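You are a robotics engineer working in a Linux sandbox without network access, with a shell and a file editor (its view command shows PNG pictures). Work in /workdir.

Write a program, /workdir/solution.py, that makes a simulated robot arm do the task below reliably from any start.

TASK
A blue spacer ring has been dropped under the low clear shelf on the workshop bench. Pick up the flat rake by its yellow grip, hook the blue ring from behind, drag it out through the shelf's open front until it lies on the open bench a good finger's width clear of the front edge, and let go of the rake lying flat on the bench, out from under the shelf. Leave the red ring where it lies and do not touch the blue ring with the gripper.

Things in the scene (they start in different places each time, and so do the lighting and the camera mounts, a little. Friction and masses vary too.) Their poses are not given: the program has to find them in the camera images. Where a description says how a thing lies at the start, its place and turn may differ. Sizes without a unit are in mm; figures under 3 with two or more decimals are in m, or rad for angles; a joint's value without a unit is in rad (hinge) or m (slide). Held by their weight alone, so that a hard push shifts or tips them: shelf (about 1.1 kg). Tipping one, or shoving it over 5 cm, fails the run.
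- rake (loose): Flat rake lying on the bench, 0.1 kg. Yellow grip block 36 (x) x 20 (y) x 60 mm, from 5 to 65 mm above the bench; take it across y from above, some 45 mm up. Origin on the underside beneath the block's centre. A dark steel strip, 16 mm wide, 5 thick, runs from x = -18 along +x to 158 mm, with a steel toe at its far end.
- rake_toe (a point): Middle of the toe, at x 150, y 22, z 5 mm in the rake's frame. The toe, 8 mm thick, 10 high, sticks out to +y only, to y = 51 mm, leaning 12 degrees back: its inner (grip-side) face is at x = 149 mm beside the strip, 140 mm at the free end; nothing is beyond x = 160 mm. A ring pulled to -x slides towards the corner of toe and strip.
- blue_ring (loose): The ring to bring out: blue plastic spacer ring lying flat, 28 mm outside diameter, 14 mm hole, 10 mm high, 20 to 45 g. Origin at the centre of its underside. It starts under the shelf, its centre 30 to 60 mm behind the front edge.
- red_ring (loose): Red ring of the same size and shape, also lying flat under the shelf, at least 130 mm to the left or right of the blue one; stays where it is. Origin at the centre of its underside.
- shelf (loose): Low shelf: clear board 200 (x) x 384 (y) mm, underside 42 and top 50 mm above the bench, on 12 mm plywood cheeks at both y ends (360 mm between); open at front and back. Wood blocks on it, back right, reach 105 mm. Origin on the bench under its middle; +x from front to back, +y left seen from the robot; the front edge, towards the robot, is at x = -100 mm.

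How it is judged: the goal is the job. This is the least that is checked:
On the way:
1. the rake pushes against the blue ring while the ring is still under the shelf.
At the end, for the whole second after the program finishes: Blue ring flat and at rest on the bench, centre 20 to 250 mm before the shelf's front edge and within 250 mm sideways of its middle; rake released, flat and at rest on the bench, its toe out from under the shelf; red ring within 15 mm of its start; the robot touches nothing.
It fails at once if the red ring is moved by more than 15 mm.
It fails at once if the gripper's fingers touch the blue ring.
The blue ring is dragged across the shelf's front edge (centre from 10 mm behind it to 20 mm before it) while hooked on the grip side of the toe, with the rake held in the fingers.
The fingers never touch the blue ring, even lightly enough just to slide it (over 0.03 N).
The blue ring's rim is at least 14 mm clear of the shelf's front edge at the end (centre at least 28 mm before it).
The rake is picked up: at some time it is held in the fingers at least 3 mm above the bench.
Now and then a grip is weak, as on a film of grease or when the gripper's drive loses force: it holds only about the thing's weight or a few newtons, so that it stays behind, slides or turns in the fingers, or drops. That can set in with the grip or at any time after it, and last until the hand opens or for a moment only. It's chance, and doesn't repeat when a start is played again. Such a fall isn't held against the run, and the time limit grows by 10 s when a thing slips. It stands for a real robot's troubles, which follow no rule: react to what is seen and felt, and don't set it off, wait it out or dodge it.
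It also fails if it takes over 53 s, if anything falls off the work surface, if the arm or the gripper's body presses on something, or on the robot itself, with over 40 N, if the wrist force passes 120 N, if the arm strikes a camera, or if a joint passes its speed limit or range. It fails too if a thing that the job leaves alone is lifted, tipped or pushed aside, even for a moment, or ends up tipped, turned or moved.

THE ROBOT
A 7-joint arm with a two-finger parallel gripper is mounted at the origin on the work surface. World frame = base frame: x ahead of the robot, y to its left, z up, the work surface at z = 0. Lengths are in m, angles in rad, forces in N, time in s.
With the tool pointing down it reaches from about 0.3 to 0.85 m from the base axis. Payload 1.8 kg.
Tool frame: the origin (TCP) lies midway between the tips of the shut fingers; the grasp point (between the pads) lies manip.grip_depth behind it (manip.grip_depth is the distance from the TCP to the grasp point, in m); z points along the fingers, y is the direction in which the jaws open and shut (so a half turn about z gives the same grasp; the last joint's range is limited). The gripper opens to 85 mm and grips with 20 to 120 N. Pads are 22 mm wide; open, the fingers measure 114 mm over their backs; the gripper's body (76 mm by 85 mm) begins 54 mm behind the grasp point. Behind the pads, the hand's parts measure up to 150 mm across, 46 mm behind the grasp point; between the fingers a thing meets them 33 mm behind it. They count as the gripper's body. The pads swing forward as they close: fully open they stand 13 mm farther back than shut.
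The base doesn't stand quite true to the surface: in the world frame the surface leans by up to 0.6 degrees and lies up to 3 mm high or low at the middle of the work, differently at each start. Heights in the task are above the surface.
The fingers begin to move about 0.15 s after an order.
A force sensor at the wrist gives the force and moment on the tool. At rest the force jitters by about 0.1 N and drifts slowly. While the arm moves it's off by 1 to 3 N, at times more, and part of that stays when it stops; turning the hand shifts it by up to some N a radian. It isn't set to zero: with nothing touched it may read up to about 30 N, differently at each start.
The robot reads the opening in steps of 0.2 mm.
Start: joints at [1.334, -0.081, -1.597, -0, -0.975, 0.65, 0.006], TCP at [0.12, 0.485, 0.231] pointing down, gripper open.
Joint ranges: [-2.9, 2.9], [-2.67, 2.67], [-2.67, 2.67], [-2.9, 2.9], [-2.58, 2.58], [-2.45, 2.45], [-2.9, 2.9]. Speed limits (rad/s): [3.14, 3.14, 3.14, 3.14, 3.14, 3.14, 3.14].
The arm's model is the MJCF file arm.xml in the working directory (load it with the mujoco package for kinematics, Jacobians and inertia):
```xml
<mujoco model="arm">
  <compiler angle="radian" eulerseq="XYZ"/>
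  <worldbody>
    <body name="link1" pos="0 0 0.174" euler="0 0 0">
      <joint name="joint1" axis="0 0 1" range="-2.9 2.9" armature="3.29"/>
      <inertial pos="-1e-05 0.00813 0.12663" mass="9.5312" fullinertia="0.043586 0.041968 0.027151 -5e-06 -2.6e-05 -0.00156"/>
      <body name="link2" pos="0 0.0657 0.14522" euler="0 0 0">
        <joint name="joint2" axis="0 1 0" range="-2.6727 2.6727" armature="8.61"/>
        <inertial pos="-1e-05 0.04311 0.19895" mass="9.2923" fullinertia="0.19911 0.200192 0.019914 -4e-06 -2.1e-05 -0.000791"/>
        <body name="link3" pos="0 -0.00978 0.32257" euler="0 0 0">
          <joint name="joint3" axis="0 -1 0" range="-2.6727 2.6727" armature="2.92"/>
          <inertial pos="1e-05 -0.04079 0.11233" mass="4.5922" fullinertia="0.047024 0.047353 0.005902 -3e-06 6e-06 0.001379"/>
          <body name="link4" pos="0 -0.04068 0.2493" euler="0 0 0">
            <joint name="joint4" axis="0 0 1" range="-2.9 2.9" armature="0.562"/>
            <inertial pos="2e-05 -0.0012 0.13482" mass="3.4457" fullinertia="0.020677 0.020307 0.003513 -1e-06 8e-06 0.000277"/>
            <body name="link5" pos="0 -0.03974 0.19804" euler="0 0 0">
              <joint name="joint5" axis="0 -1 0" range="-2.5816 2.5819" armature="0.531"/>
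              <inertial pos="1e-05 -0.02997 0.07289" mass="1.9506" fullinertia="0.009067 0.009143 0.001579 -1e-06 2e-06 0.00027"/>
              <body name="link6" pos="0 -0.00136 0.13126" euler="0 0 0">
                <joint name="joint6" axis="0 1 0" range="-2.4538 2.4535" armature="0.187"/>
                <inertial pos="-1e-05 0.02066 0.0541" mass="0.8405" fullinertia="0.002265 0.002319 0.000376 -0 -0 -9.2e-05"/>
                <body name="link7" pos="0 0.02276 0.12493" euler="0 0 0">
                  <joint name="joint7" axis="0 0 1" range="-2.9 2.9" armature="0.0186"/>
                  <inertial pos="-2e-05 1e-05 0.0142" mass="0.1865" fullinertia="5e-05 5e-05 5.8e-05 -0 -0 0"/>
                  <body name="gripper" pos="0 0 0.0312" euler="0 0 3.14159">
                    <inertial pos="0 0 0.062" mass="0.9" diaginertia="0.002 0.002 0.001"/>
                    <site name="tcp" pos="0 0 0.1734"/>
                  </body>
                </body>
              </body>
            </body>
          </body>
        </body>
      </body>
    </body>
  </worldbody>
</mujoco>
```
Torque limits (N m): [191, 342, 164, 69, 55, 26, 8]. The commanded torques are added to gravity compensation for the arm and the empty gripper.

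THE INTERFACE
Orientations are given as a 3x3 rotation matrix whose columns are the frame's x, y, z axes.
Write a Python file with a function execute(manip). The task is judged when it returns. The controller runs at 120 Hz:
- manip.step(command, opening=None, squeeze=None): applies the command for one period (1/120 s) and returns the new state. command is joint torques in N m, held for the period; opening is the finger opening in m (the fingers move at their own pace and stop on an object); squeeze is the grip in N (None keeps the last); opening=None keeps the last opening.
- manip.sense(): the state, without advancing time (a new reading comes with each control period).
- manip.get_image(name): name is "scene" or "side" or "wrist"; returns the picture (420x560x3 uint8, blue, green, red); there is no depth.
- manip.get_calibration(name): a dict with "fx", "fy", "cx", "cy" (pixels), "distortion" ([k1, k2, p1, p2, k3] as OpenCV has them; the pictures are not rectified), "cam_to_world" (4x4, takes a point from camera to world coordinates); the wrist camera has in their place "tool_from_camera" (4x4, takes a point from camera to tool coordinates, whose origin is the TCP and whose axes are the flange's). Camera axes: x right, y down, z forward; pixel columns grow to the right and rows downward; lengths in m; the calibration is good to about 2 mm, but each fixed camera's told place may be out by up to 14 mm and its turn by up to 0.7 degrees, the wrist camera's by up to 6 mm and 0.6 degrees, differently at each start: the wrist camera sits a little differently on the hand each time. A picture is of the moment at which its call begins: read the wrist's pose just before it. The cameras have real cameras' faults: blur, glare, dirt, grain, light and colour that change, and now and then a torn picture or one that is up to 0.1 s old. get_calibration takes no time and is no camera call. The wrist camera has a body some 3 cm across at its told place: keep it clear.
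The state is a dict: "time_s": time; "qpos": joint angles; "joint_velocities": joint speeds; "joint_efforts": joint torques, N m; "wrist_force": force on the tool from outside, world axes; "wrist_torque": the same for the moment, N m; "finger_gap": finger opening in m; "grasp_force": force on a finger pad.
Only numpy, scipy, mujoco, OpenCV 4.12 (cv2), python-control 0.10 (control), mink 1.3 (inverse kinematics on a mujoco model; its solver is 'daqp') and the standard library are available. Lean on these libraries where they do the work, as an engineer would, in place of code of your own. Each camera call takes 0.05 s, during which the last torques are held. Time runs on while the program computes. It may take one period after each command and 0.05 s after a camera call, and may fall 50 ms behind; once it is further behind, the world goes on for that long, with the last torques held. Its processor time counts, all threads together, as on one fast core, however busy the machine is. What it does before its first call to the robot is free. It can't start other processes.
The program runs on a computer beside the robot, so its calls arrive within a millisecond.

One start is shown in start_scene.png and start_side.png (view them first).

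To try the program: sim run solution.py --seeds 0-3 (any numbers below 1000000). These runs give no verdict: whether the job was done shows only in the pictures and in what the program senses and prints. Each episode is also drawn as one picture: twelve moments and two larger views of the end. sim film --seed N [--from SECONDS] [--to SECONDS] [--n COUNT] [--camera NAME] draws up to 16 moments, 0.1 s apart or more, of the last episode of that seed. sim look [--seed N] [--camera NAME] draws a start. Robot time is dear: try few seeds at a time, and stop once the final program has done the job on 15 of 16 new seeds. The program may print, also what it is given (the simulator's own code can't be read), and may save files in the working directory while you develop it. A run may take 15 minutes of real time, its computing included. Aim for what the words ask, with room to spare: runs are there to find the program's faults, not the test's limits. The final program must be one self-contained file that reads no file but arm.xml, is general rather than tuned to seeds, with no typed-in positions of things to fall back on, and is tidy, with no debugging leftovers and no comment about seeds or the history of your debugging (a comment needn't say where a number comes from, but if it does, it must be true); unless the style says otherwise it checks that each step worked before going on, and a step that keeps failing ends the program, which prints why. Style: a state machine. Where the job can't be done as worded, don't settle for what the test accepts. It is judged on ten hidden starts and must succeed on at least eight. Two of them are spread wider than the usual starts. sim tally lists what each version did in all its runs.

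View /workdir/start_scene.png

View /workdir/start_side.png

```bash
cd /workdir; ls -la; sim --help; sim run --help; sim look --help; sim film --help; nproc; python -V
```

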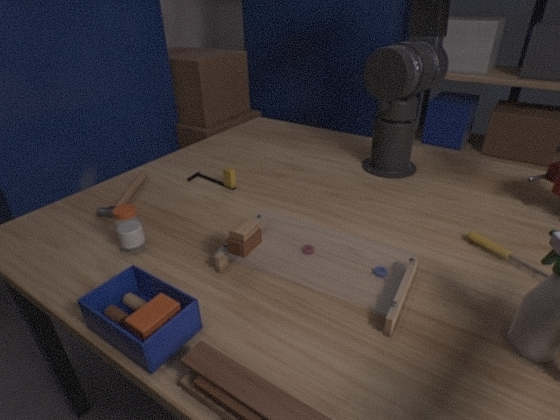

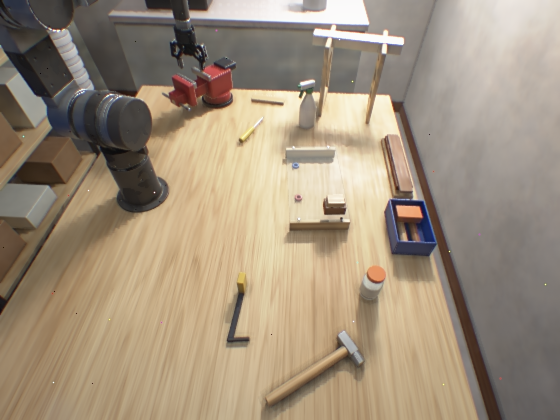

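```text
total 664
drwxr-xr-x  3 agent agent   4096 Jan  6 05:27 .
drwxr-xr-x 23 root  root    4096 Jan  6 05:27 ..
-rw-r--r--  1 agent agent   2429 Jan  1  1970 arm.xml
drwxr-xr-x  2 agent agent   4096 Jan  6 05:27 pics
-rw-r--r--  1 agent agent 395745 Jan  1  1970 start_scene.png
-rw-r--r--  1 agent agent 262494 Jan  1  1970 start_side.png
usage: sim [-h] {run,look,film,tally} ...

positional arguments:
  {run,look,film,tally}

options:
  -h, --help            show this help message and exit
usage: sim run [-h] [--seeds SEEDS] [--film] program

positional arguments:
  program

options:
  -h, --help     show this help message and exit
  --seeds SEEDS
  --film
usage: sim look [-h] [--seed SEED] [--camera CAMERA]

options:
  -h, --help       show this help message and exit
  --seed SEED
  --camera CAMERA
usage: sim film [-h] [--seed SEED] [--from START] [--to STOP] [--n N]
                [--camera CAMERA]

options:
  -h, --help       show this help message and exit
  --seed SEED
  --from START
  --to STOP
  --n N
  --camera CAMERA
4
Python 3.13.15
```

```bash
cd /workdir; for s in 1 2 3 4; do sim look --seed $s; done; sim look --seed 1 --camera wrist; ls pics; sim tally
```

```text
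picture: /workdir/pics/look_1.png
picture: /workdir/pics/look_2.png
picture: /workdir/pics/look_3.png
picture: /workdir/pics/look_4.png
picture: /workdir/pics/look_5.png
look_1.png
look_2.png
look_3.png
look_4.png
look_5.png
no runs yet
```

```bash
cd /workdir; python -c "
import cv2,numpy as np
I=[cv2.imread(f'pics/look_{i}.png') for i in range(1,6)]
print([i.shape for i in I])
"
```

View /workdir/pics/look_1.png

View /workdir/pics/look_5.png

```text
[(420, 560, 3), (420, 560, 3), (420, 560, 3), (420, 560, 3), (420, 560, 3)]
```

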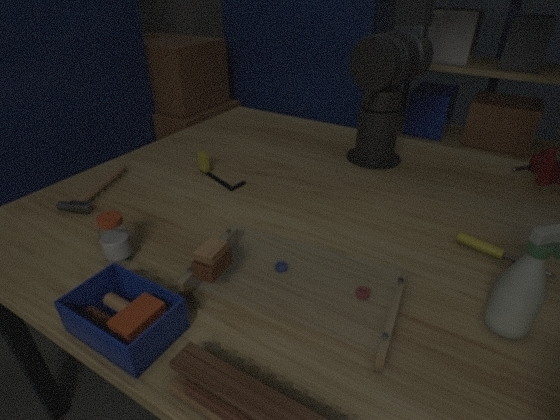

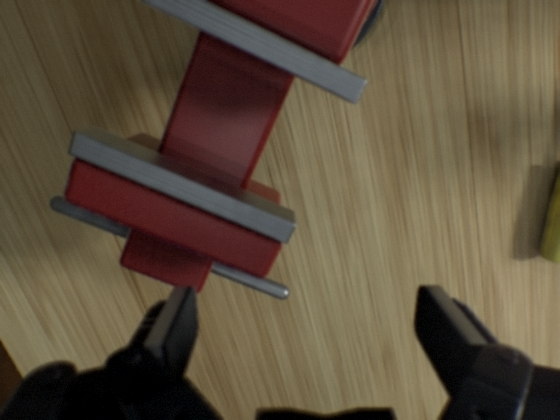

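```bash
cd /workdir; for s in 1 2 3 4 5 6 7 8 9; do sim look --seed $s --camera side; done >/dev/null; python -c "
import cv2,numpy as np
I=[cv2.imread(f'pics/look_{i}.png') for i in range(6,15)]
cv2.imwrite('m1.png',np.vstack([np.hstack(I[i*3:i*3+3]) for i in range(3)]))
I=[cv2.imread(f'pics/look_{i}.png') for i in range(1,5)]
cv2.imwrite('m2.png',np.vstack([np.hstack(I[i*2:i*2+2]) for i in range(2)]))
"
```

View /workdir/m1.png

View /workdir/m2.png

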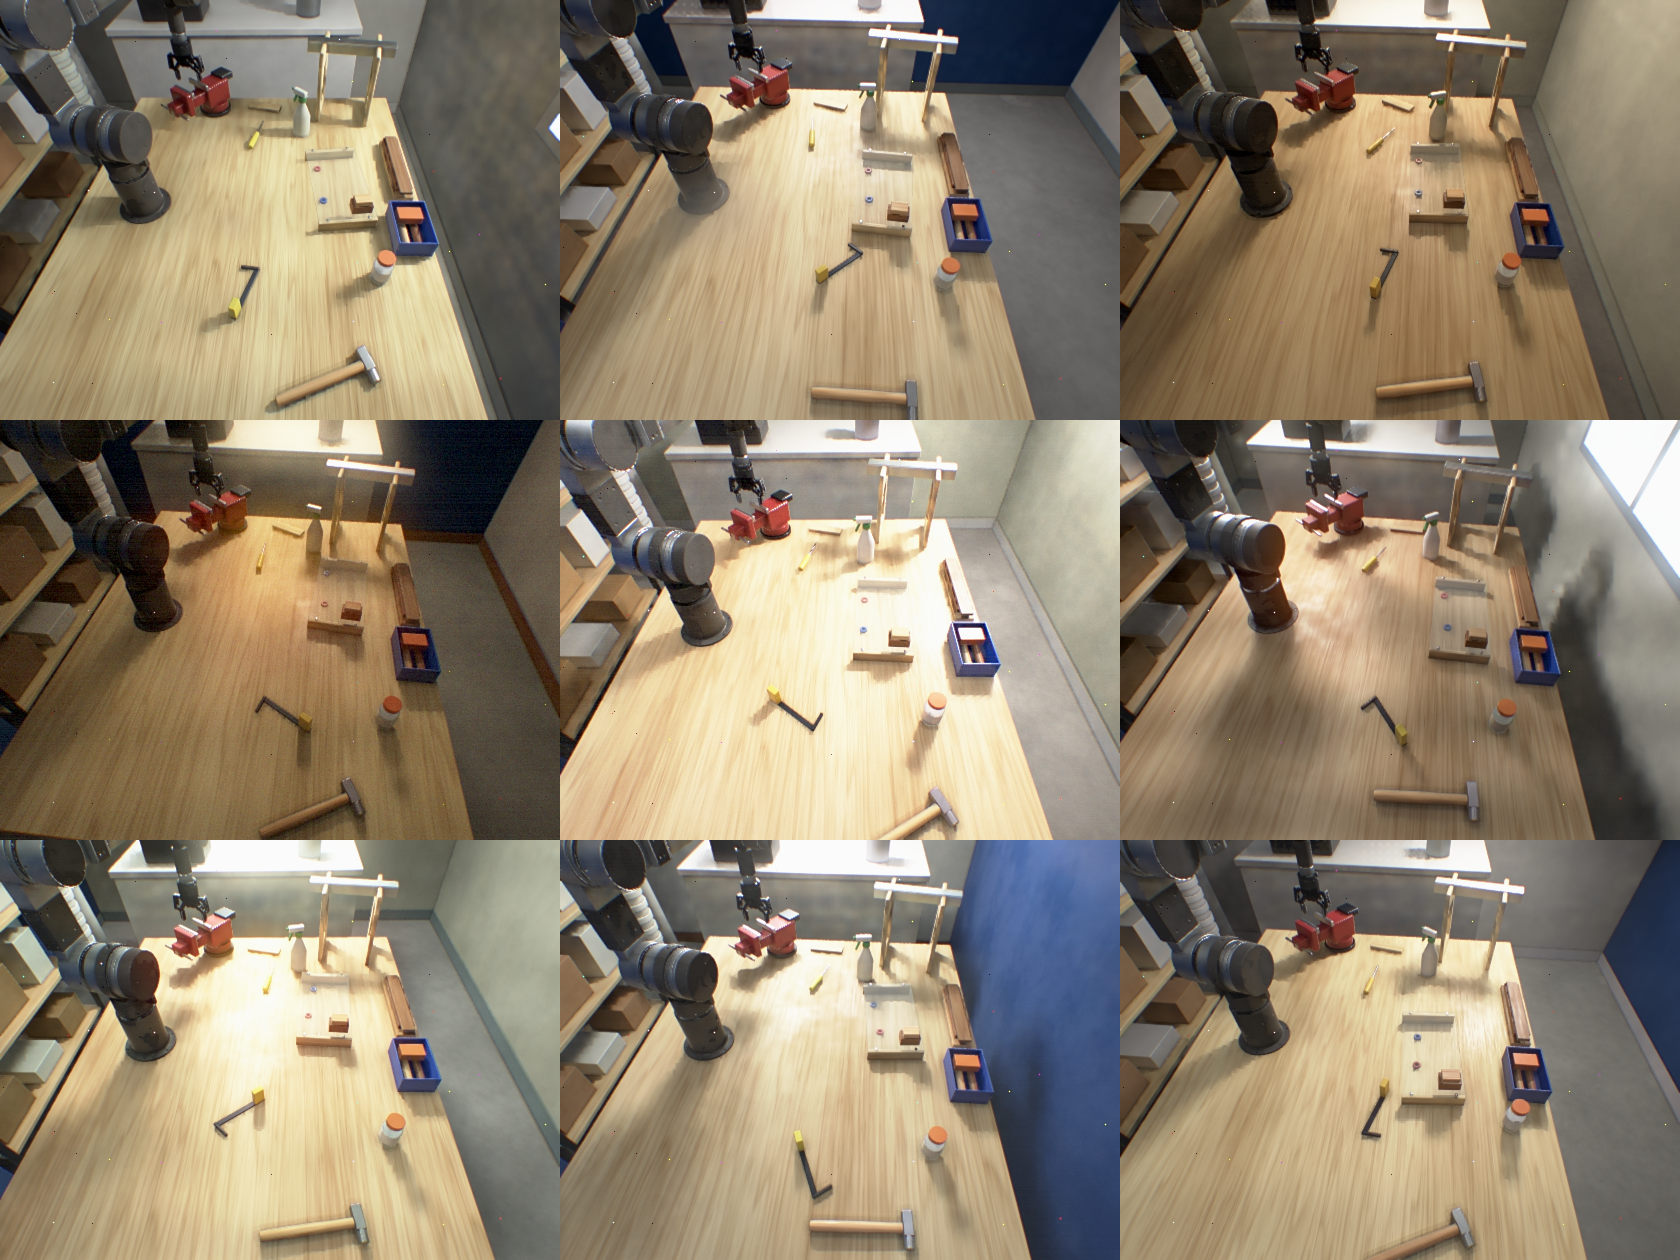

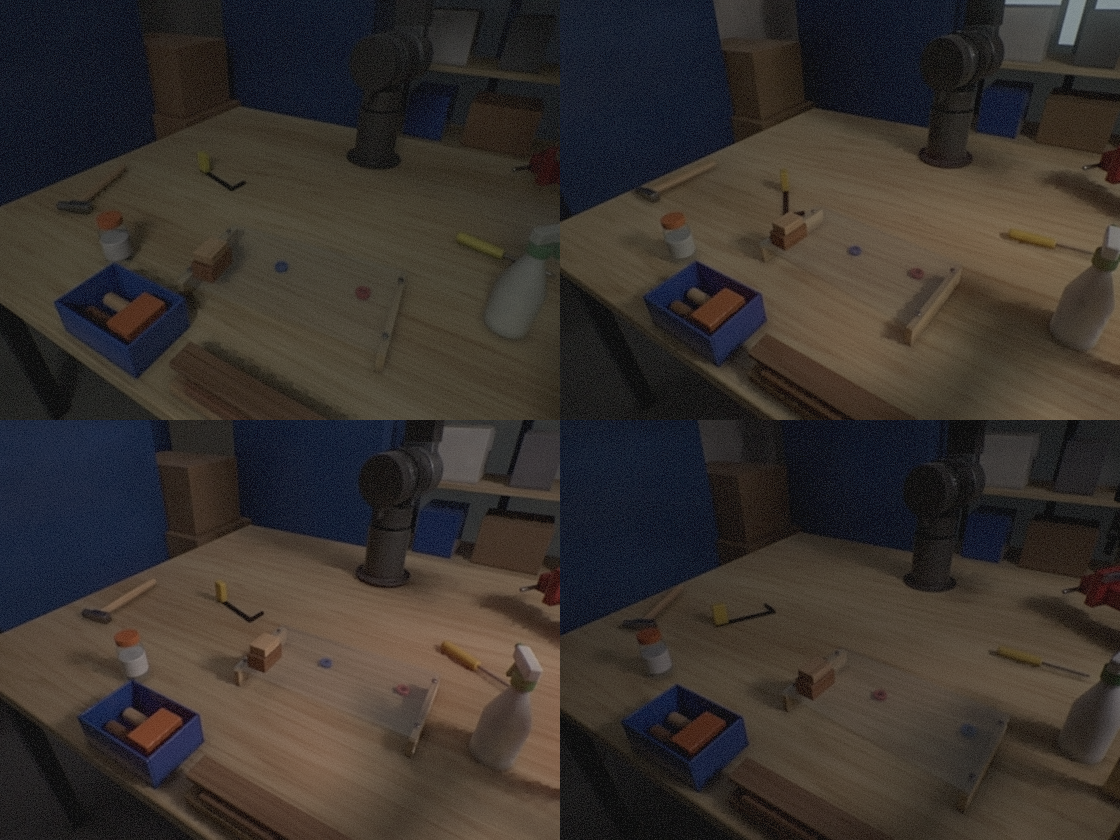

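```bash
cd /workdir; mkdir -p data; cat > arm_part.py <<'EOF'
import cv2
import mink
import mujoco
import numpy as np
from scipy.spatial.transform import Rotation

DT = 1 / 120
TORQUE_LIMIT = np.array([191, 342, 164, 69, 55, 26, 8.0])


def rot_z(a):
    c, s = np.cos(a), np.sin(a)
    return np.array([[c, -s, 0], [s, c, 0], [0, 0, 1.0]])


def wrap(a):
    return (a + np.pi) % (2 * np.pi) - np.pi


class Arm:
    OMEGA = np.array([24, 24, 26, 30, 30, 34, 40.0])

    def __init__(self, manip):
        self.manip = manip
        self.model = mujoco.MjModel.from_xml_path("arm.xml")
        self.data = mujoco.MjData(self.model)
        self.ik = mink.Configuration(self.model)
        self.tool_task = mink.FrameTask("tcp", "site", 1.0, 0.5)
        self.posture_task = mink.PostureTask(self.model, 2e-3)
        self.limits = [mink.ConfigurationLimit(self.model)]
        self.state = manip.sense()
        self.q_ref = np.array(self.state["qpos"], float)
        self.v_ref = np.zeros(7)
        self.integral = np.zeros(7)
        self.ik.update(self.q_ref)
        self.posture_task.set_target(self.q_ref)
        T = self.tool_pose()
        self.down = np.diag([1.0, -1, -1])
        self.pos = T[:3, 3].copy()
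        self.yaw = np.arctan2(T[1,0],T[0,0])
        self.log=[]

    def tool_pose(self):
        self.data.qpos[:] = self.state["qpos"]
        mujoco.mj_kinematics(self.model, self.data)
        T = np.eye(4)
        T[:3, :3] = self.data.site_xmat[0].reshape(3, 3)
        T[:3, 3] = self.data.site_xpos[0]
        return T

    def step(self, pos=None, yaw=None, **grip):
        q_new = self.q_ref
        if pos is not None:
            self.pos, self.yaw = np.array(pos), yaw
            R = mink.SO3.from_matrix(rot_z(yaw) @ self.down)
            self.tool_task.set_target(mink.SE3.from_rotation_and_translation(R, self.pos))
            v = mink.solve_ik(self.ik, [self.tool_task, self.posture_task], DT, "daqp", 1e-4, limits=self.limits)
            self.ik.integrate_inplace(v, DT)
            q_new = self.ik.q.copy()
        v_new = (q_new - self.q_ref) / DT
        a_ref = np.clip((v_new - self.v_ref) / DT, -15, 15)
        q, v = np.array(self.state["qpos"]), np.array(self.state["joint_velocities"])
        e = self.q_ref - q
        w = self.OMEGA
        self.integral = np.clip(self.integral + e * DT, -0.004, 0.004)
        d = self.data
        d.qpos[:], d.qvel[:] = q, v
        mujoco.mj_forward(self.model, d)
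        M = np.zeros((7, 7)); mujoco.mj_fullM(self.model, M, d.qM) if hasattr(d,'qM') else mujoco.mj_fullM(self.model, d, M)
        acc = a_ref + w**2 * (e + 5 * self.integral) + 1.6 * w * ((v_new+self.v_ref)/2 - v)
        tau = M @ acc
        self.log.append(np.r_[self.state['time_s'],self.q_ref,q,v,tau,self.state['wrist_force'],self.state['joint_efforts']])
        self.q_ref, self.v_ref = q_new, v_new
        self.state = self.manip.step(np.clip(tau, -0.6*TORQUE_LIMIT, 0.6*TORQUE_LIMIT), **grip)

    def move(self, pos, yaw, T):
        p0, y0 = self.pos.copy(), self.yaw
        n = int(T / DT)
        for i in range(1, n + 1):
            u = i / n
            s = u**3 * (10 - 15 * u + 6 * u * u)
            self.step(p0 + s * (np.array(pos) - p0), y0 + s * (yaw - y0))

    def hold(self, T, **g):
        for _ in range(int(T / DT)):
            self.step(**g)
EOF
cat > t0.py <<'EOF'
import mujoco, numpy as np, mink
print(mujoco.__version__)
m=mujoco.MjModel.from_xml_path('arm.xml'); d=mujoco.MjData(m)
d.qpos[:]=[1.334, -0.081, -1.597, -0, -0.975, 0.65, 0.006]; mujoco.mj_forward(m,d)
print(d.site_xpos, d.site_xmat.reshape(3,3), hasattr(d,'qM'), mujoco.mj_fullM.__doc__)
EOF
python t0.py
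cat arm_part.py > c0.py; cat >> c0.py <<'EOF'

def execute(manip):
    import pickle,time
    for n in ('scene','side','wrist'): print(n, manip.get_calibration(n))
    print(manip.grip_depth, manip.sense())
    a=Arm(manip)
    out={'cal':{n:manip.get_calibration(n) for n in ('scene','side','wrist')},'shots':[]}
    def shot(n):
        T=a.tool_pose(); im=manip.get_image(n); out['shots'].append((n,T,im)); a.state=manip.sense(); a.hold(0.05)
    a.hold(0.1)
    shot('scene');shot('side')
    y0=a.yaw
    a.move([0.42,0.0,0.36],y0-1.334,2.5); a.hold(.3); shot('wrist')
    a.move([0.48,0.0,0.2],y0-1.334,1.2); a.hold(.3); shot('wrist')
    a.move([0.33,-0.3,0.36],y0-1.334-.7,1.8); a.hold(.3); shot('wrist')
    out['log']=np.array(a.log)
    pickle.dump(out,open(f'data/c0_{time.time():.0f}.pkl','wb'))
EOF
```

```text
3.10.0
[[0.12036996 0.48557563 0.23125591]] [[ 2.40415255e-01  9.70670122e-01  1.39030338e-04]
 [ 9.70669951e-01 -2.40415295e-01  5.76115267e-04]
 [ 5.92642897e-04 -3.55432736e-06 -9.99999824e-01]] True mj_fullM(m: mujoco._structs.MjModel, d: mujoco._structs.MjData, dst: typing.Annotated[numpy.typing.NDArray[numpy.float64], "[m, n]", "flags.writeable", "flags.c_contiguous"]) -> None

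Convert sparse inertia matrix into full (i.e. dense) matrix.
```

```bash
cd /workdir; sed -i 's/M = np.zeros((7, 7)); .*/M = np.zeros((7, 7)); mujoco.mj_fullM(self.model, d, M)/' c0.py arm_part.py; time sim run c0.py --seeds 1; ls data pics
```

```text
seed 1: ran (8.3 s)
  peaks (forces smoothed over 0.04 s; joint_speed as a share of its limit): {'wrist_N': 6.35, 'joint_speed': 0.38}
  printed:
    scene {'fx': 376.075, 'fy': 375.90000000000003, 'cx': 280.375, 'cy': 209.85, 'distortion': array([-0.028 ,  0.0185,  0.    ,  0.    ,  0.    ]), 'cam_to_world': array([[-0.51554079,  0.44337439, -0.73323724,  1.19013069],
           [ 0.85675775,  0.28026788, -0.43291578,  0.33271441],
           [ 0.01355908, -0.85139243, -0.52435397,  0.50884005],
           [ 0.        ,  0.        ,  0.        ,  1.        ]])}
    side {'fx': 334.5125, 'fy': 334.5125, 'cx': 281.8625, 'cy': 215.45000000000002, 'distortion': array([0., 0., 0., 0., 0.]), 'cam_to_world': array([[ 0.99918073,  0.00104397, -0.0404572 ,  0.5585388 ],
           [ 0.02691557, -0.76367978,  0.64503391, -0.82379475],
           [-0.03022295, -0.64559438, -0.76308221,  0.90619242],
           [ 0.        ,  0.        ,  0.        ,  1.        ]])}
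    wrist {'fx': 378.34999999999997, 'fy': 378.175, 'cx': 280.375, 'cy': 209.85, 'distortion': array([-0.028 ,  0.0185,  0.    ,  0.    ,  0.    ]), 'tool_from_camera': array([[ 6.62487040e-05, -9.52118041e-01, -3.05730651e-01,
             7.90082554e-02],
           [ 9.99999795e-01,  2.57669411e-04, -5.85754175e-04,
            -1.48536765e-02],
           [ 6.36484554e-04, -3.05730549e-01,  9.52117864e-01,
            -1.41767720e-01],
           [ 0.00000000e+00,  0.00000000e+00,  0.00000000e+00,
             1.00000000e+00]])}
    0.0187 {'time_s': 0.0, 'qpos': array([ 1.33426134e+00, -7.55734450e-02, -1.61021265e+00,  1.44900706e-03,
           -9.77346390e-01,  6.50475018e-01,  6.19572049e-03]), 'joint_velocities': array([-1.68320350e-03, -8.99507995e-05,  2.10996289e-03,  1.62720466e-03,
            1.16999332e-03,  1.53278394e-03,  8.60135570e-04]), 'joint_efforts': array([-3.01432744e-01, -3.23028732e+01,  3.79686351e+01, -1.76764983e+00,
            2.07564288e+00,  6.85295655e-02,  5.85700463e-03]), 'wrist_force': array([  1.67950983, -10.39151065,  -4.75454153]), 'wrist_torque': array([-0.12230317,  0.02601372, -0.11029016]), 'grasp_force': 0.0, 'finger_gap': 0.085371}
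seed 1 drawn, picture: /workdir/pics/film_1_1.png
1 run
data:
c0_1799213467.pkl

pics:
film_1_1.png
look_1.png
look_10.png
look_11.png
look_12.png
look_13.png
look_14.png
look_2.png
look_3.png
look_4.png
look_5.png
look_6.png
look_7.png
look_8.png
look_9.png

real	0m7.197s
user	0m0.008s
sys	0m0.016s
```

```bash
cd /workdir; python -c "
import pickle,glob,cv2,numpy as np
np.set_printoptions(precision=4,suppress=True,linewidth=170)
o=pickle.load(open(glob.glob('data/c0*')[0],'rb'))
I=[s[2] for s in o['shots']]
cv2.imwrite('m1.png',np.vstack([np.hstack(I[2:4]),np.hstack([I[4],I[1]])]))
L=o['log']
for r in L[::20]: print('%.2f'%r[0],((r[1:8]-r[8:15])*1e3).round(1),r[22:29].round(2),r[29:32].round(1))
print(L[-1,1:8]); print(np.unique(np.diff(L[:,0]).round(4),return_counts=True))
print(L[-30:,15:22].std(0),L[-30:,8:15].std(0)*1e3)
"
```

View /workdir/m1.png

```text
0.00 [0. 0. 0. 0. 0. 0. 0.] [ 0.29  0.16 -0.42 -0.03 -0.05 -0.01 -0.  ] [  1.7 -10.4  -4.8]
0.27 [-0.   0.4 -0.7  0.1 -0.2  0.2 -0. ] [-0.18  6.48 -4.75  0.18 -0.48  0.16 -0.  ] [  1.7 -10.   -4.1]
0.43 [-1.4  1.1 -0.5 -0.8  0.4  1.4  1.9] [-10.1   -9.3  -13.93  -1.29  -0.66   0.16   0.12] [ 2.5 -7.4 -3.5]
0.60 [-1.3 -0.   1.6 -1.  -3.6 -1.3  7.9] [-10.31 -29.27  -9.36  -2.    -3.02  -0.49   0.41] [ 1.7 -9.5 -5.2]
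0.77 [-0.5 -0.3  0.8 -1.  -1.6 -2.4  3.5] [-13.09 -30.34  -8.93  -2.73  -2.79  -0.9    0.4 ] [ 1.6 -9.2 -5.9]
0.93 [-0.3  0.3 -0.5 -1.  -0.7 -0.8  1.3] [-14.89 -24.87 -11.27  -3.38  -3.17  -0.83   0.4 ] [ 0.4 -9.6 -4.7]
1.10 [-0.5  0.4 -0.7  0.1 -0.5 -0.1  0.4] [-17.09 -18.2  -11.13  -2.97  -3.23  -0.75   0.38] [-0.4 -9.4 -4. ]
1.27 [-0.6  0.1 -0.1  0.2  0.2  3.7 -0.2] [-18.22 -10.93  -9.01  -2.86  -2.9    1.     0.36] [ 2.1 -8.6 -3.8]
1.43 [-0.6 -0.1  0.5  0.3  0.4  3.4 -5.5] [-17.72  -4.92  -6.77  -2.65  -2.49   1.04   0.04] [ 5.1 -8.  -6.9]
1.60 [ -0.5   0.1   6.8   0.2  -0.5   1.4 -15.1] [-14.88  -3.89  18.69  -2.75  -1.84   0.92  -0.43] [-0.3 -7.4 -7.6]
1.77 [-0.2  4.3  3.2  0.5  0.1  0.6 -5.4] [-10.64  34.53  12.82  -1.79  -1.44   0.85  -0.4 ] [-0.8 -9.6 -3.5]
1.93 [ 0.2  2.   1.2  0.6  6.8  1.9 -1.5] [-7.21 19.46 12.   -1.36  3.27  1.01 -0.37] [ 3.1 -9.4 -4.8]
2.10 [ 0.4  0.5  0.3  0.6  2.7  0.6 -0.1] [-4.93 14.92 10.27 -0.89  2.45  1.01 -0.36] [  1.6 -10.1  -4.7]
2.27 [ 0.6  0.2 -0.   0.7  0.9  0.1  1.9] [-4.32 11.94  8.49 -0.47  2.27  1.01 -0.26] [  2.9 -10.5  -3.2]
2.43 [ 0.5  0.1 -0.1  0.6  0.2 -0.1  6.7] [-4.39  9.94  7.92 -0.23  2.22  0.94  0.01] [  1.  -11.6  -4.1]
2.60 [ 0.4 -0.1 -0.1  0.5  0.  -0.1 10.1] [-5.15 10.53  7.66  0.03  2.2   0.92  0.32] [ 1.2 -9.9 -3.9]
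2.77 [ 0.2 -0.  -0.2  0.4  0.  -0.1  5.9] [-7.34 13.62  9.34  0.09  2.41  0.92  0.36] [  1.1 -10.   -4.2]
2.93 [ 0.2 -0.  -0.2  0.4 -0.  -0.1  1.9] [-7.64 15.85  9.19  0.28  2.55  0.88  0.37] [  1.1 -10.   -4.2]
3.15 [ 0.2 -0.  -0.2  0.4  0.  -0.1  0.6] [-7.13 15.32  8.59  0.5   2.46  0.86  0.37] [  1.2 -10.   -4.3]
3.32 [ 0.2 -0.2 -2.6  0.4  0.4 -1.7  0.6] [ -6.69  21.01 -13.03   1.16   2.69  -0.33   0.38] [  1.  -10.   -4.3]
3.48 [ 0.1 -1.1 -3.1  0.4  0.1 -4.3  0.5] [ -6.93  19.89 -13.35   1.4    2.93  -1.22   0.39] [  1.6 -10.   -4.4]
3.65 [-0.1 -0.1 -1.4  0.5  0.1 -1.5  0.3] [ -7.28  23.87 -13.11   1.68   2.95  -1.19   0.4 ] [  1.4 -10.   -5.5]
3.82 [-0.4  0.1 -0.6  0.4  0.  -0.5  0.1] [ -9.08  21.16 -10.51   1.73   2.66  -0.98   0.39] [  2.3 -10.1  -4.4]
3.98 [-0.1  0.  -0.   0.3  0.2 -0.2 -0.1] [-7.54 12.17 -7.51  1.75  2.54 -0.85  0.39] [ 0.6 -9.5 -5.5]
4.15 [ 0.   0.1  0.2  0.2  0.1 -0.1 -0.3] [-7.83  4.8  -5.94  1.78  2.37 -0.79  0.38] [  1.8 -10.5  -4.6]
4.32 [-0.   0.2  0.   0.3 -0.1 -0.  -0.3] [-7.99  8.72 -7.76  1.93  2.28 -0.85  0.37] [  1.8 -10.2  -4.8]
4.48 [-0.1  0.   0.   0.3 -0.2  0.1 -0.3] [-8.23 14.27 -9.36  2.22  2.42 -0.9   0.36] [  1.2 -10.   -4.1]
4.65 [-0.1 -0.1  0.1  0.3 -0.2  0.1 -0.3] [-8.39 15.25 -9.57  2.37  2.35 -0.91  0.35] [  1.3 -10.3  -4.1]
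4.87 [-0.2 -0.4  0.1  0.2 -0.2  0.1 -0.3] [-10.15   3.24  -8.25   2.33   2.07  -0.8    0.35] [ 1.4 -9.7 -4.3]
5.03 [-0.2 -3.8 -0.4  0.  -4.8  2.   1. ] [-13.48 -27.24  -8.91   1.88  -3.39   0.88   0.41] [  1.1 -10.   -4.5]
5.20 [-0.3 -1.3  0.1  0.  -2.8  2.  -0.2] [-15.03 -23.73  -7.81   1.78  -2.76   1.01   0.37] [ 0.8 -9.4 -4.6]
5.37 [-0.4 -0.2 -0.1  0.1 -1.1  0.8 -0.1] [-15.9  -18.41  -5.26   1.91  -2.82   1.09   0.36] [  1.1 -10.3  -5. ]
5.53 [-0.4  0.4  5.8  0.1 -1.4  0.8 -2.4] [-15.51 -12.21  16.39   1.64  -2.42   1.02   0.22] [ 1.7 -9.7 -4.3]
5.70 [ -0.4   0.3   2.2   0.4  -0.5   0.4 -11.9] [-13.02  -8.06  13.14   2.13  -2.31   1.05  -0.31] [  0.2 -10.4  -5.8]
5.87 [-0.1  1.4  1.   0.5 -0.2  0.5 -8.9] [-8.93 21.9  11.48  2.91 -2.44  1.09 -0.38] [  1.9 -10.4  -4.1]
6.03 [ 0.1  2.8  1.2  0.6  0.1  0.2 -2.9] [-5.89 16.98  9.78  3.49 -2.28  0.96 -0.37] [  0.9 -11.6  -2.6]
6.20 [ 0.4  1.1 -0.4 -0.1  3.4  0.8 -0.8] [-3.79 14.77  6.05  3.22  0.92  0.92 -0.37] [ 0.4 -9.5 -3.2]
6.37 [ 0.4  0.3 -0.4 -0.2  4.6  1.  -0.2] [-3.75 13.02  6.31  3.    2.34  0.92 -0.36] [  0.5 -10.   -4.6]
6.53 [ 0.4 -0.1 -0.  -0.4  1.5  0.2 -0. ] [-6.25 13.07  8.52  2.5   2.43  0.93 -0.36] [  1.3 -10.   -4.4]
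6.70 [ 0.4 -0.  -0.1 -0.5  0.4  0.1 -0. ] [-7.59 15.2   9.81  2.15  2.54  0.92 -0.36] [  1.1 -10.   -4.3]
6.87 [ 0.4  0.1 -0.2 -0.5  0.2  0.  -0. ] [-6.95 15.96  8.74  1.84  2.52  0.95 -0.36] [ 1.4 -9.7 -4.3]
[-0.7308 -0.2244 -1.4618 -0.     -1.0946  0.8095 -0.0249]
(array([0.0083, 0.0084, 0.0583]), array([534, 270,   5]))
[0.0009 0.0008 0.0009 0.001  0.0015 0.0008 0.001 ] [0.0135 0.0292 0.0468 0.0086 0.0984 0.0093 0.0071]
```

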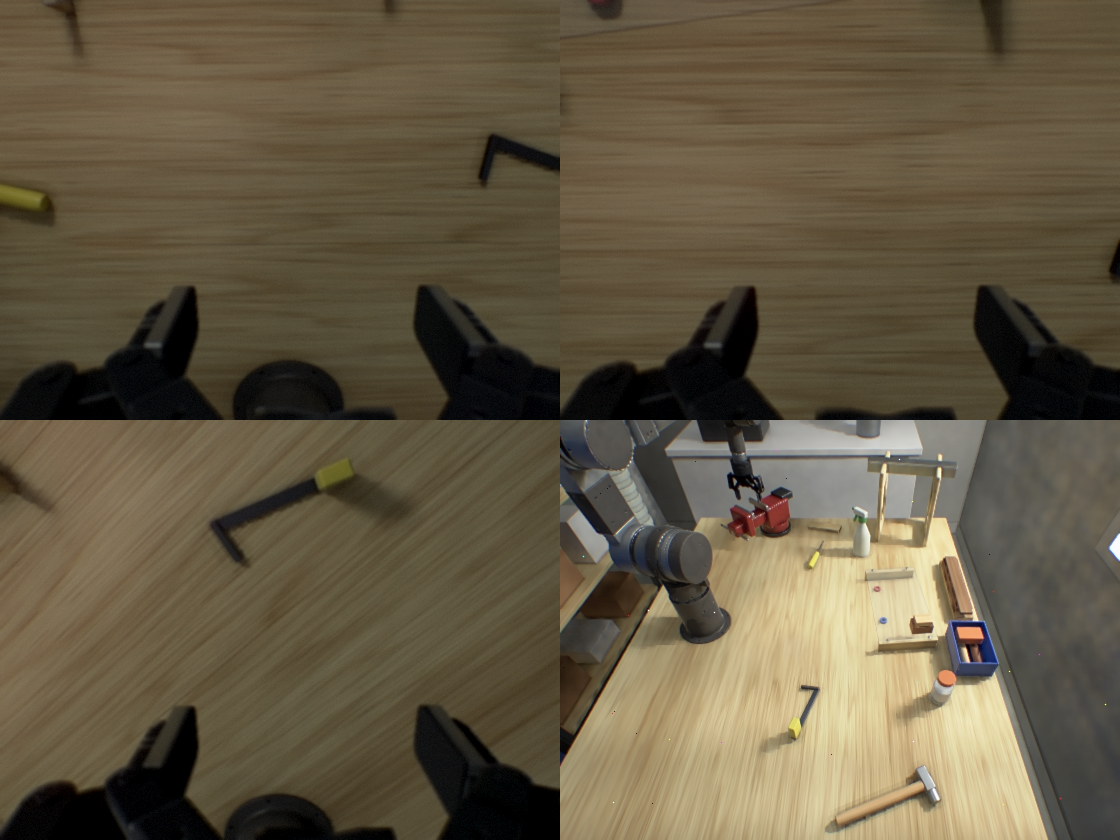

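```bash
cd /workdir; python - <<'EOF'
s=open('arm_part.py').read()
s=s.replace("self.log=[]","self.log=[]; self.tilt=0.0")
s=s.replace("def step(self, pos=None, yaw=None, **grip)","def step(self, pos=None, yaw=None, tilt=0., **grip)")
s=s.replace("self.pos, self.yaw = np.array(pos), yaw","self.pos, self.yaw, self.tilt = np.array(pos), yaw, tilt")
s=s.replace("rot_z(yaw) @ self.down)","rot_z(yaw) @ Rotation.from_euler('y',-tilt).as_matrix() @ self.down)")
s=s.replace("tau = M @ acc","tau = M @ acc + d.qfrc_bias*0 + np.array([5,11,7.5,1.3,2.0,.75,.3])*np.tanh(v_new/0.01)")
s=s.replace("def move(self, pos, yaw, T):\n        p0, y0 = self.pos.copy(), self.yaw","def move(self, pos, yaw, T, tilt=0.):\n        p0, y0, t0 = self.pos.copy(), self.yaw, self.tilt")
s=s.replace("y0 + s * (yaw - y0))","y0 + s * (yaw - y0), t0+s*(tilt-t0))")
open('arm_part.py','w').write(s)
EOF
cat arm_part.py > c1.py; cat >> c1.py <<'EOF'

def execute(manip):
    import pickle,time
    a=Arm(manip)
    out={'cal':{n:manip.get_calibration(n) for n in ('scene','side','wrist')},'shots':[]}
    def shot(n):
        T=a.tool_pose(); im=manip.get_image(n); out['shots'].append((n,T,im)); a.state=manip.sense(); a.hold(0.02)
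    a.hold(0.05)
    shot('scene');shot('side')
    a.move([0.55,0.03,0.30],0,2.0,0.45); a.hold(.2); shot('wrist'); shot('wrist')
    a.move([0.40,-0.36,0.33],-0.75,1.4,0.35); a.hold(.2); shot('wrist')
    out['log']=np.array(a.log)
    fn=f'data/c1_{time.time():.2f}.pkl'; print(fn)
    pickle.dump(out,open(fn,'wb'))
EOF
sim run c1.py --seeds 0-7
```

```text
seed 0: ran (5.48 s)
  peaks (forces smoothed over 0.04 s; joint_speed as a share of its limit): {'wrist_N': 6.26, 'joint_speed': 0.46}
  printed:
    data/c1_1799213543.90.pkl
seed 1: ran (5.48 s)
  peaks (forces smoothed over 0.04 s; joint_speed as a share of its limit): {'wrist_N': 6.29, 'joint_speed': 0.46}
  printed:
    data/c1_1799213543.91.pkl
seed 2: ran (5.48 s)
  peaks (forces smoothed over 0.04 s; joint_speed as a share of its limit): {'wrist_N': 6.27, 'joint_speed': 0.46}
  printed:
    data/c1_1799213543.37.pkl
seed 3: ran (5.48 s)
  peaks (forces smoothed over 0.04 s; joint_speed as a share of its limit): {'wrist_N': 6.27, 'joint_speed': 0.46}
  printed:
    data/c1_1799213543.71.pkl
seed 4: ran (5.48 s)
  peaks (forces smoothed over 0.04 s; joint_speed as a share of its limit): {'wrist_N': 6.27, 'joint_speed': 0.46}
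  printed:
    data/c1_1799213550.15.pkl
seed 5: ran (5.48 s)
  peaks (forces smoothed over 0.04 s; joint_speed as a share of its limit): {'wrist_N': 6.27, 'joint_speed': 0.46}
  printed:
    data/c1_1799213550.59.pkl
seed 6: ran (5.48 s)
  peaks (forces smoothed over 0.04 s; joint_speed as a share of its limit): {'wrist_N': 6.28, 'joint_speed': 0.46}
  printed:
    data/c1_1799213550.90.pkl
seed 7: ran (5.48 s)
  peaks (forces smoothed over 0.04 s; joint_speed as a share of its limit): {'wrist_N': 6.29, 'joint_speed': 0.46}
  printed:
    data/c1_1799213550.70.pkl
seed 0 drawn, picture: /workdir/pics/film_9_0.png
seed 1 drawn, picture: /workdir/pics/film_9_1.png
seed 2 drawn, picture: /workdir/pics/film_9_2.png
seed 3 drawn, picture: /workdir/pics/film_9_3.png
seed 4 drawn, picture: /workdir/pics/film_9_4.png
seed 5 drawn, picture: /workdir/pics/film_9_5.png
seed 6 drawn, picture: /workdir/pics/film_9_6.png
seed 7 drawn, picture: /workdir/pics/film_9_7.png
8 run
```

```bash
cd /workdir/data; i=0; for t in 43.90 43.91 43.37 43.71 50.15 50.59 50.90 50.70; do mv c1_17992135$t.pkl s$i.pkl; i=$((i+1)); done; cd ..; python -c "
import pickle,glob,cv2,numpy as np
np.set_printoptions(precision=4,suppress=True,linewidth=170)
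O=[pickle.load(open(f'data/s{i}.pkl','rb')) for i in range(8)]
for k,f in ((2,'m1.png'),(4,'m2.png')):
  I=[o['shots'][k][2] for o in O]+[O[1]['shots'][3][2]]
  cv2.imwrite(f,np.vstack([np.hstack(I[i*3:i*3+3]) for i in range(3)]))
for o in O:
  L=o['log']; print((abs(L[:,1:8]-L[:,8:15]).max(0)*1e3).round(1), o['cal']['side']['cam_to_world'][:3,3],o['cal']['wrist']['tool_from_camera'][:3,3])
"
```

View /workdir/m1.png

View /workdir/m2.png

```text
[ 2.2 21.5 20.9  4.7  4.3 17.8  4.1] [ 0.5514 -0.8428  0.8894] [ 0.079  -0.0148 -0.1418]
[ 2.2 21.6 21.   4.7  4.3 17.8  4.1] [ 0.5585 -0.8238  0.9062] [ 0.079  -0.0149 -0.1418]
[ 2.2 21.6 21.   4.7  4.3 17.8  4.1] [ 0.5479 -0.8219  0.9239] [ 0.079  -0.0149 -0.1418]
[ 2.2 21.5 20.9  4.7  4.3 17.8  4.1] [ 0.5217 -0.8088  0.8912] [ 0.079  -0.0149 -0.1418]
[ 2.2 21.5 20.9  4.7  4.3 17.8  4.1] [ 0.5717 -0.8526  0.9251] [ 0.079  -0.0149 -0.1418]
[ 2.2 21.5 20.9  4.7  4.3 17.8  4.1] [ 0.5298 -0.8362  0.9089] [ 0.079  -0.0149 -0.1418]
[ 2.2 21.6 21.   4.7  4.3 17.8  4.1] [ 0.5546 -0.8313  0.9113] [ 0.079  -0.0149 -0.1418]
[ 2.2 21.5 20.9  4.7  4.3 17.8  4.2] [ 0.5266 -0.845   0.9116] [ 0.079  -0.0149 -0.1418]
```

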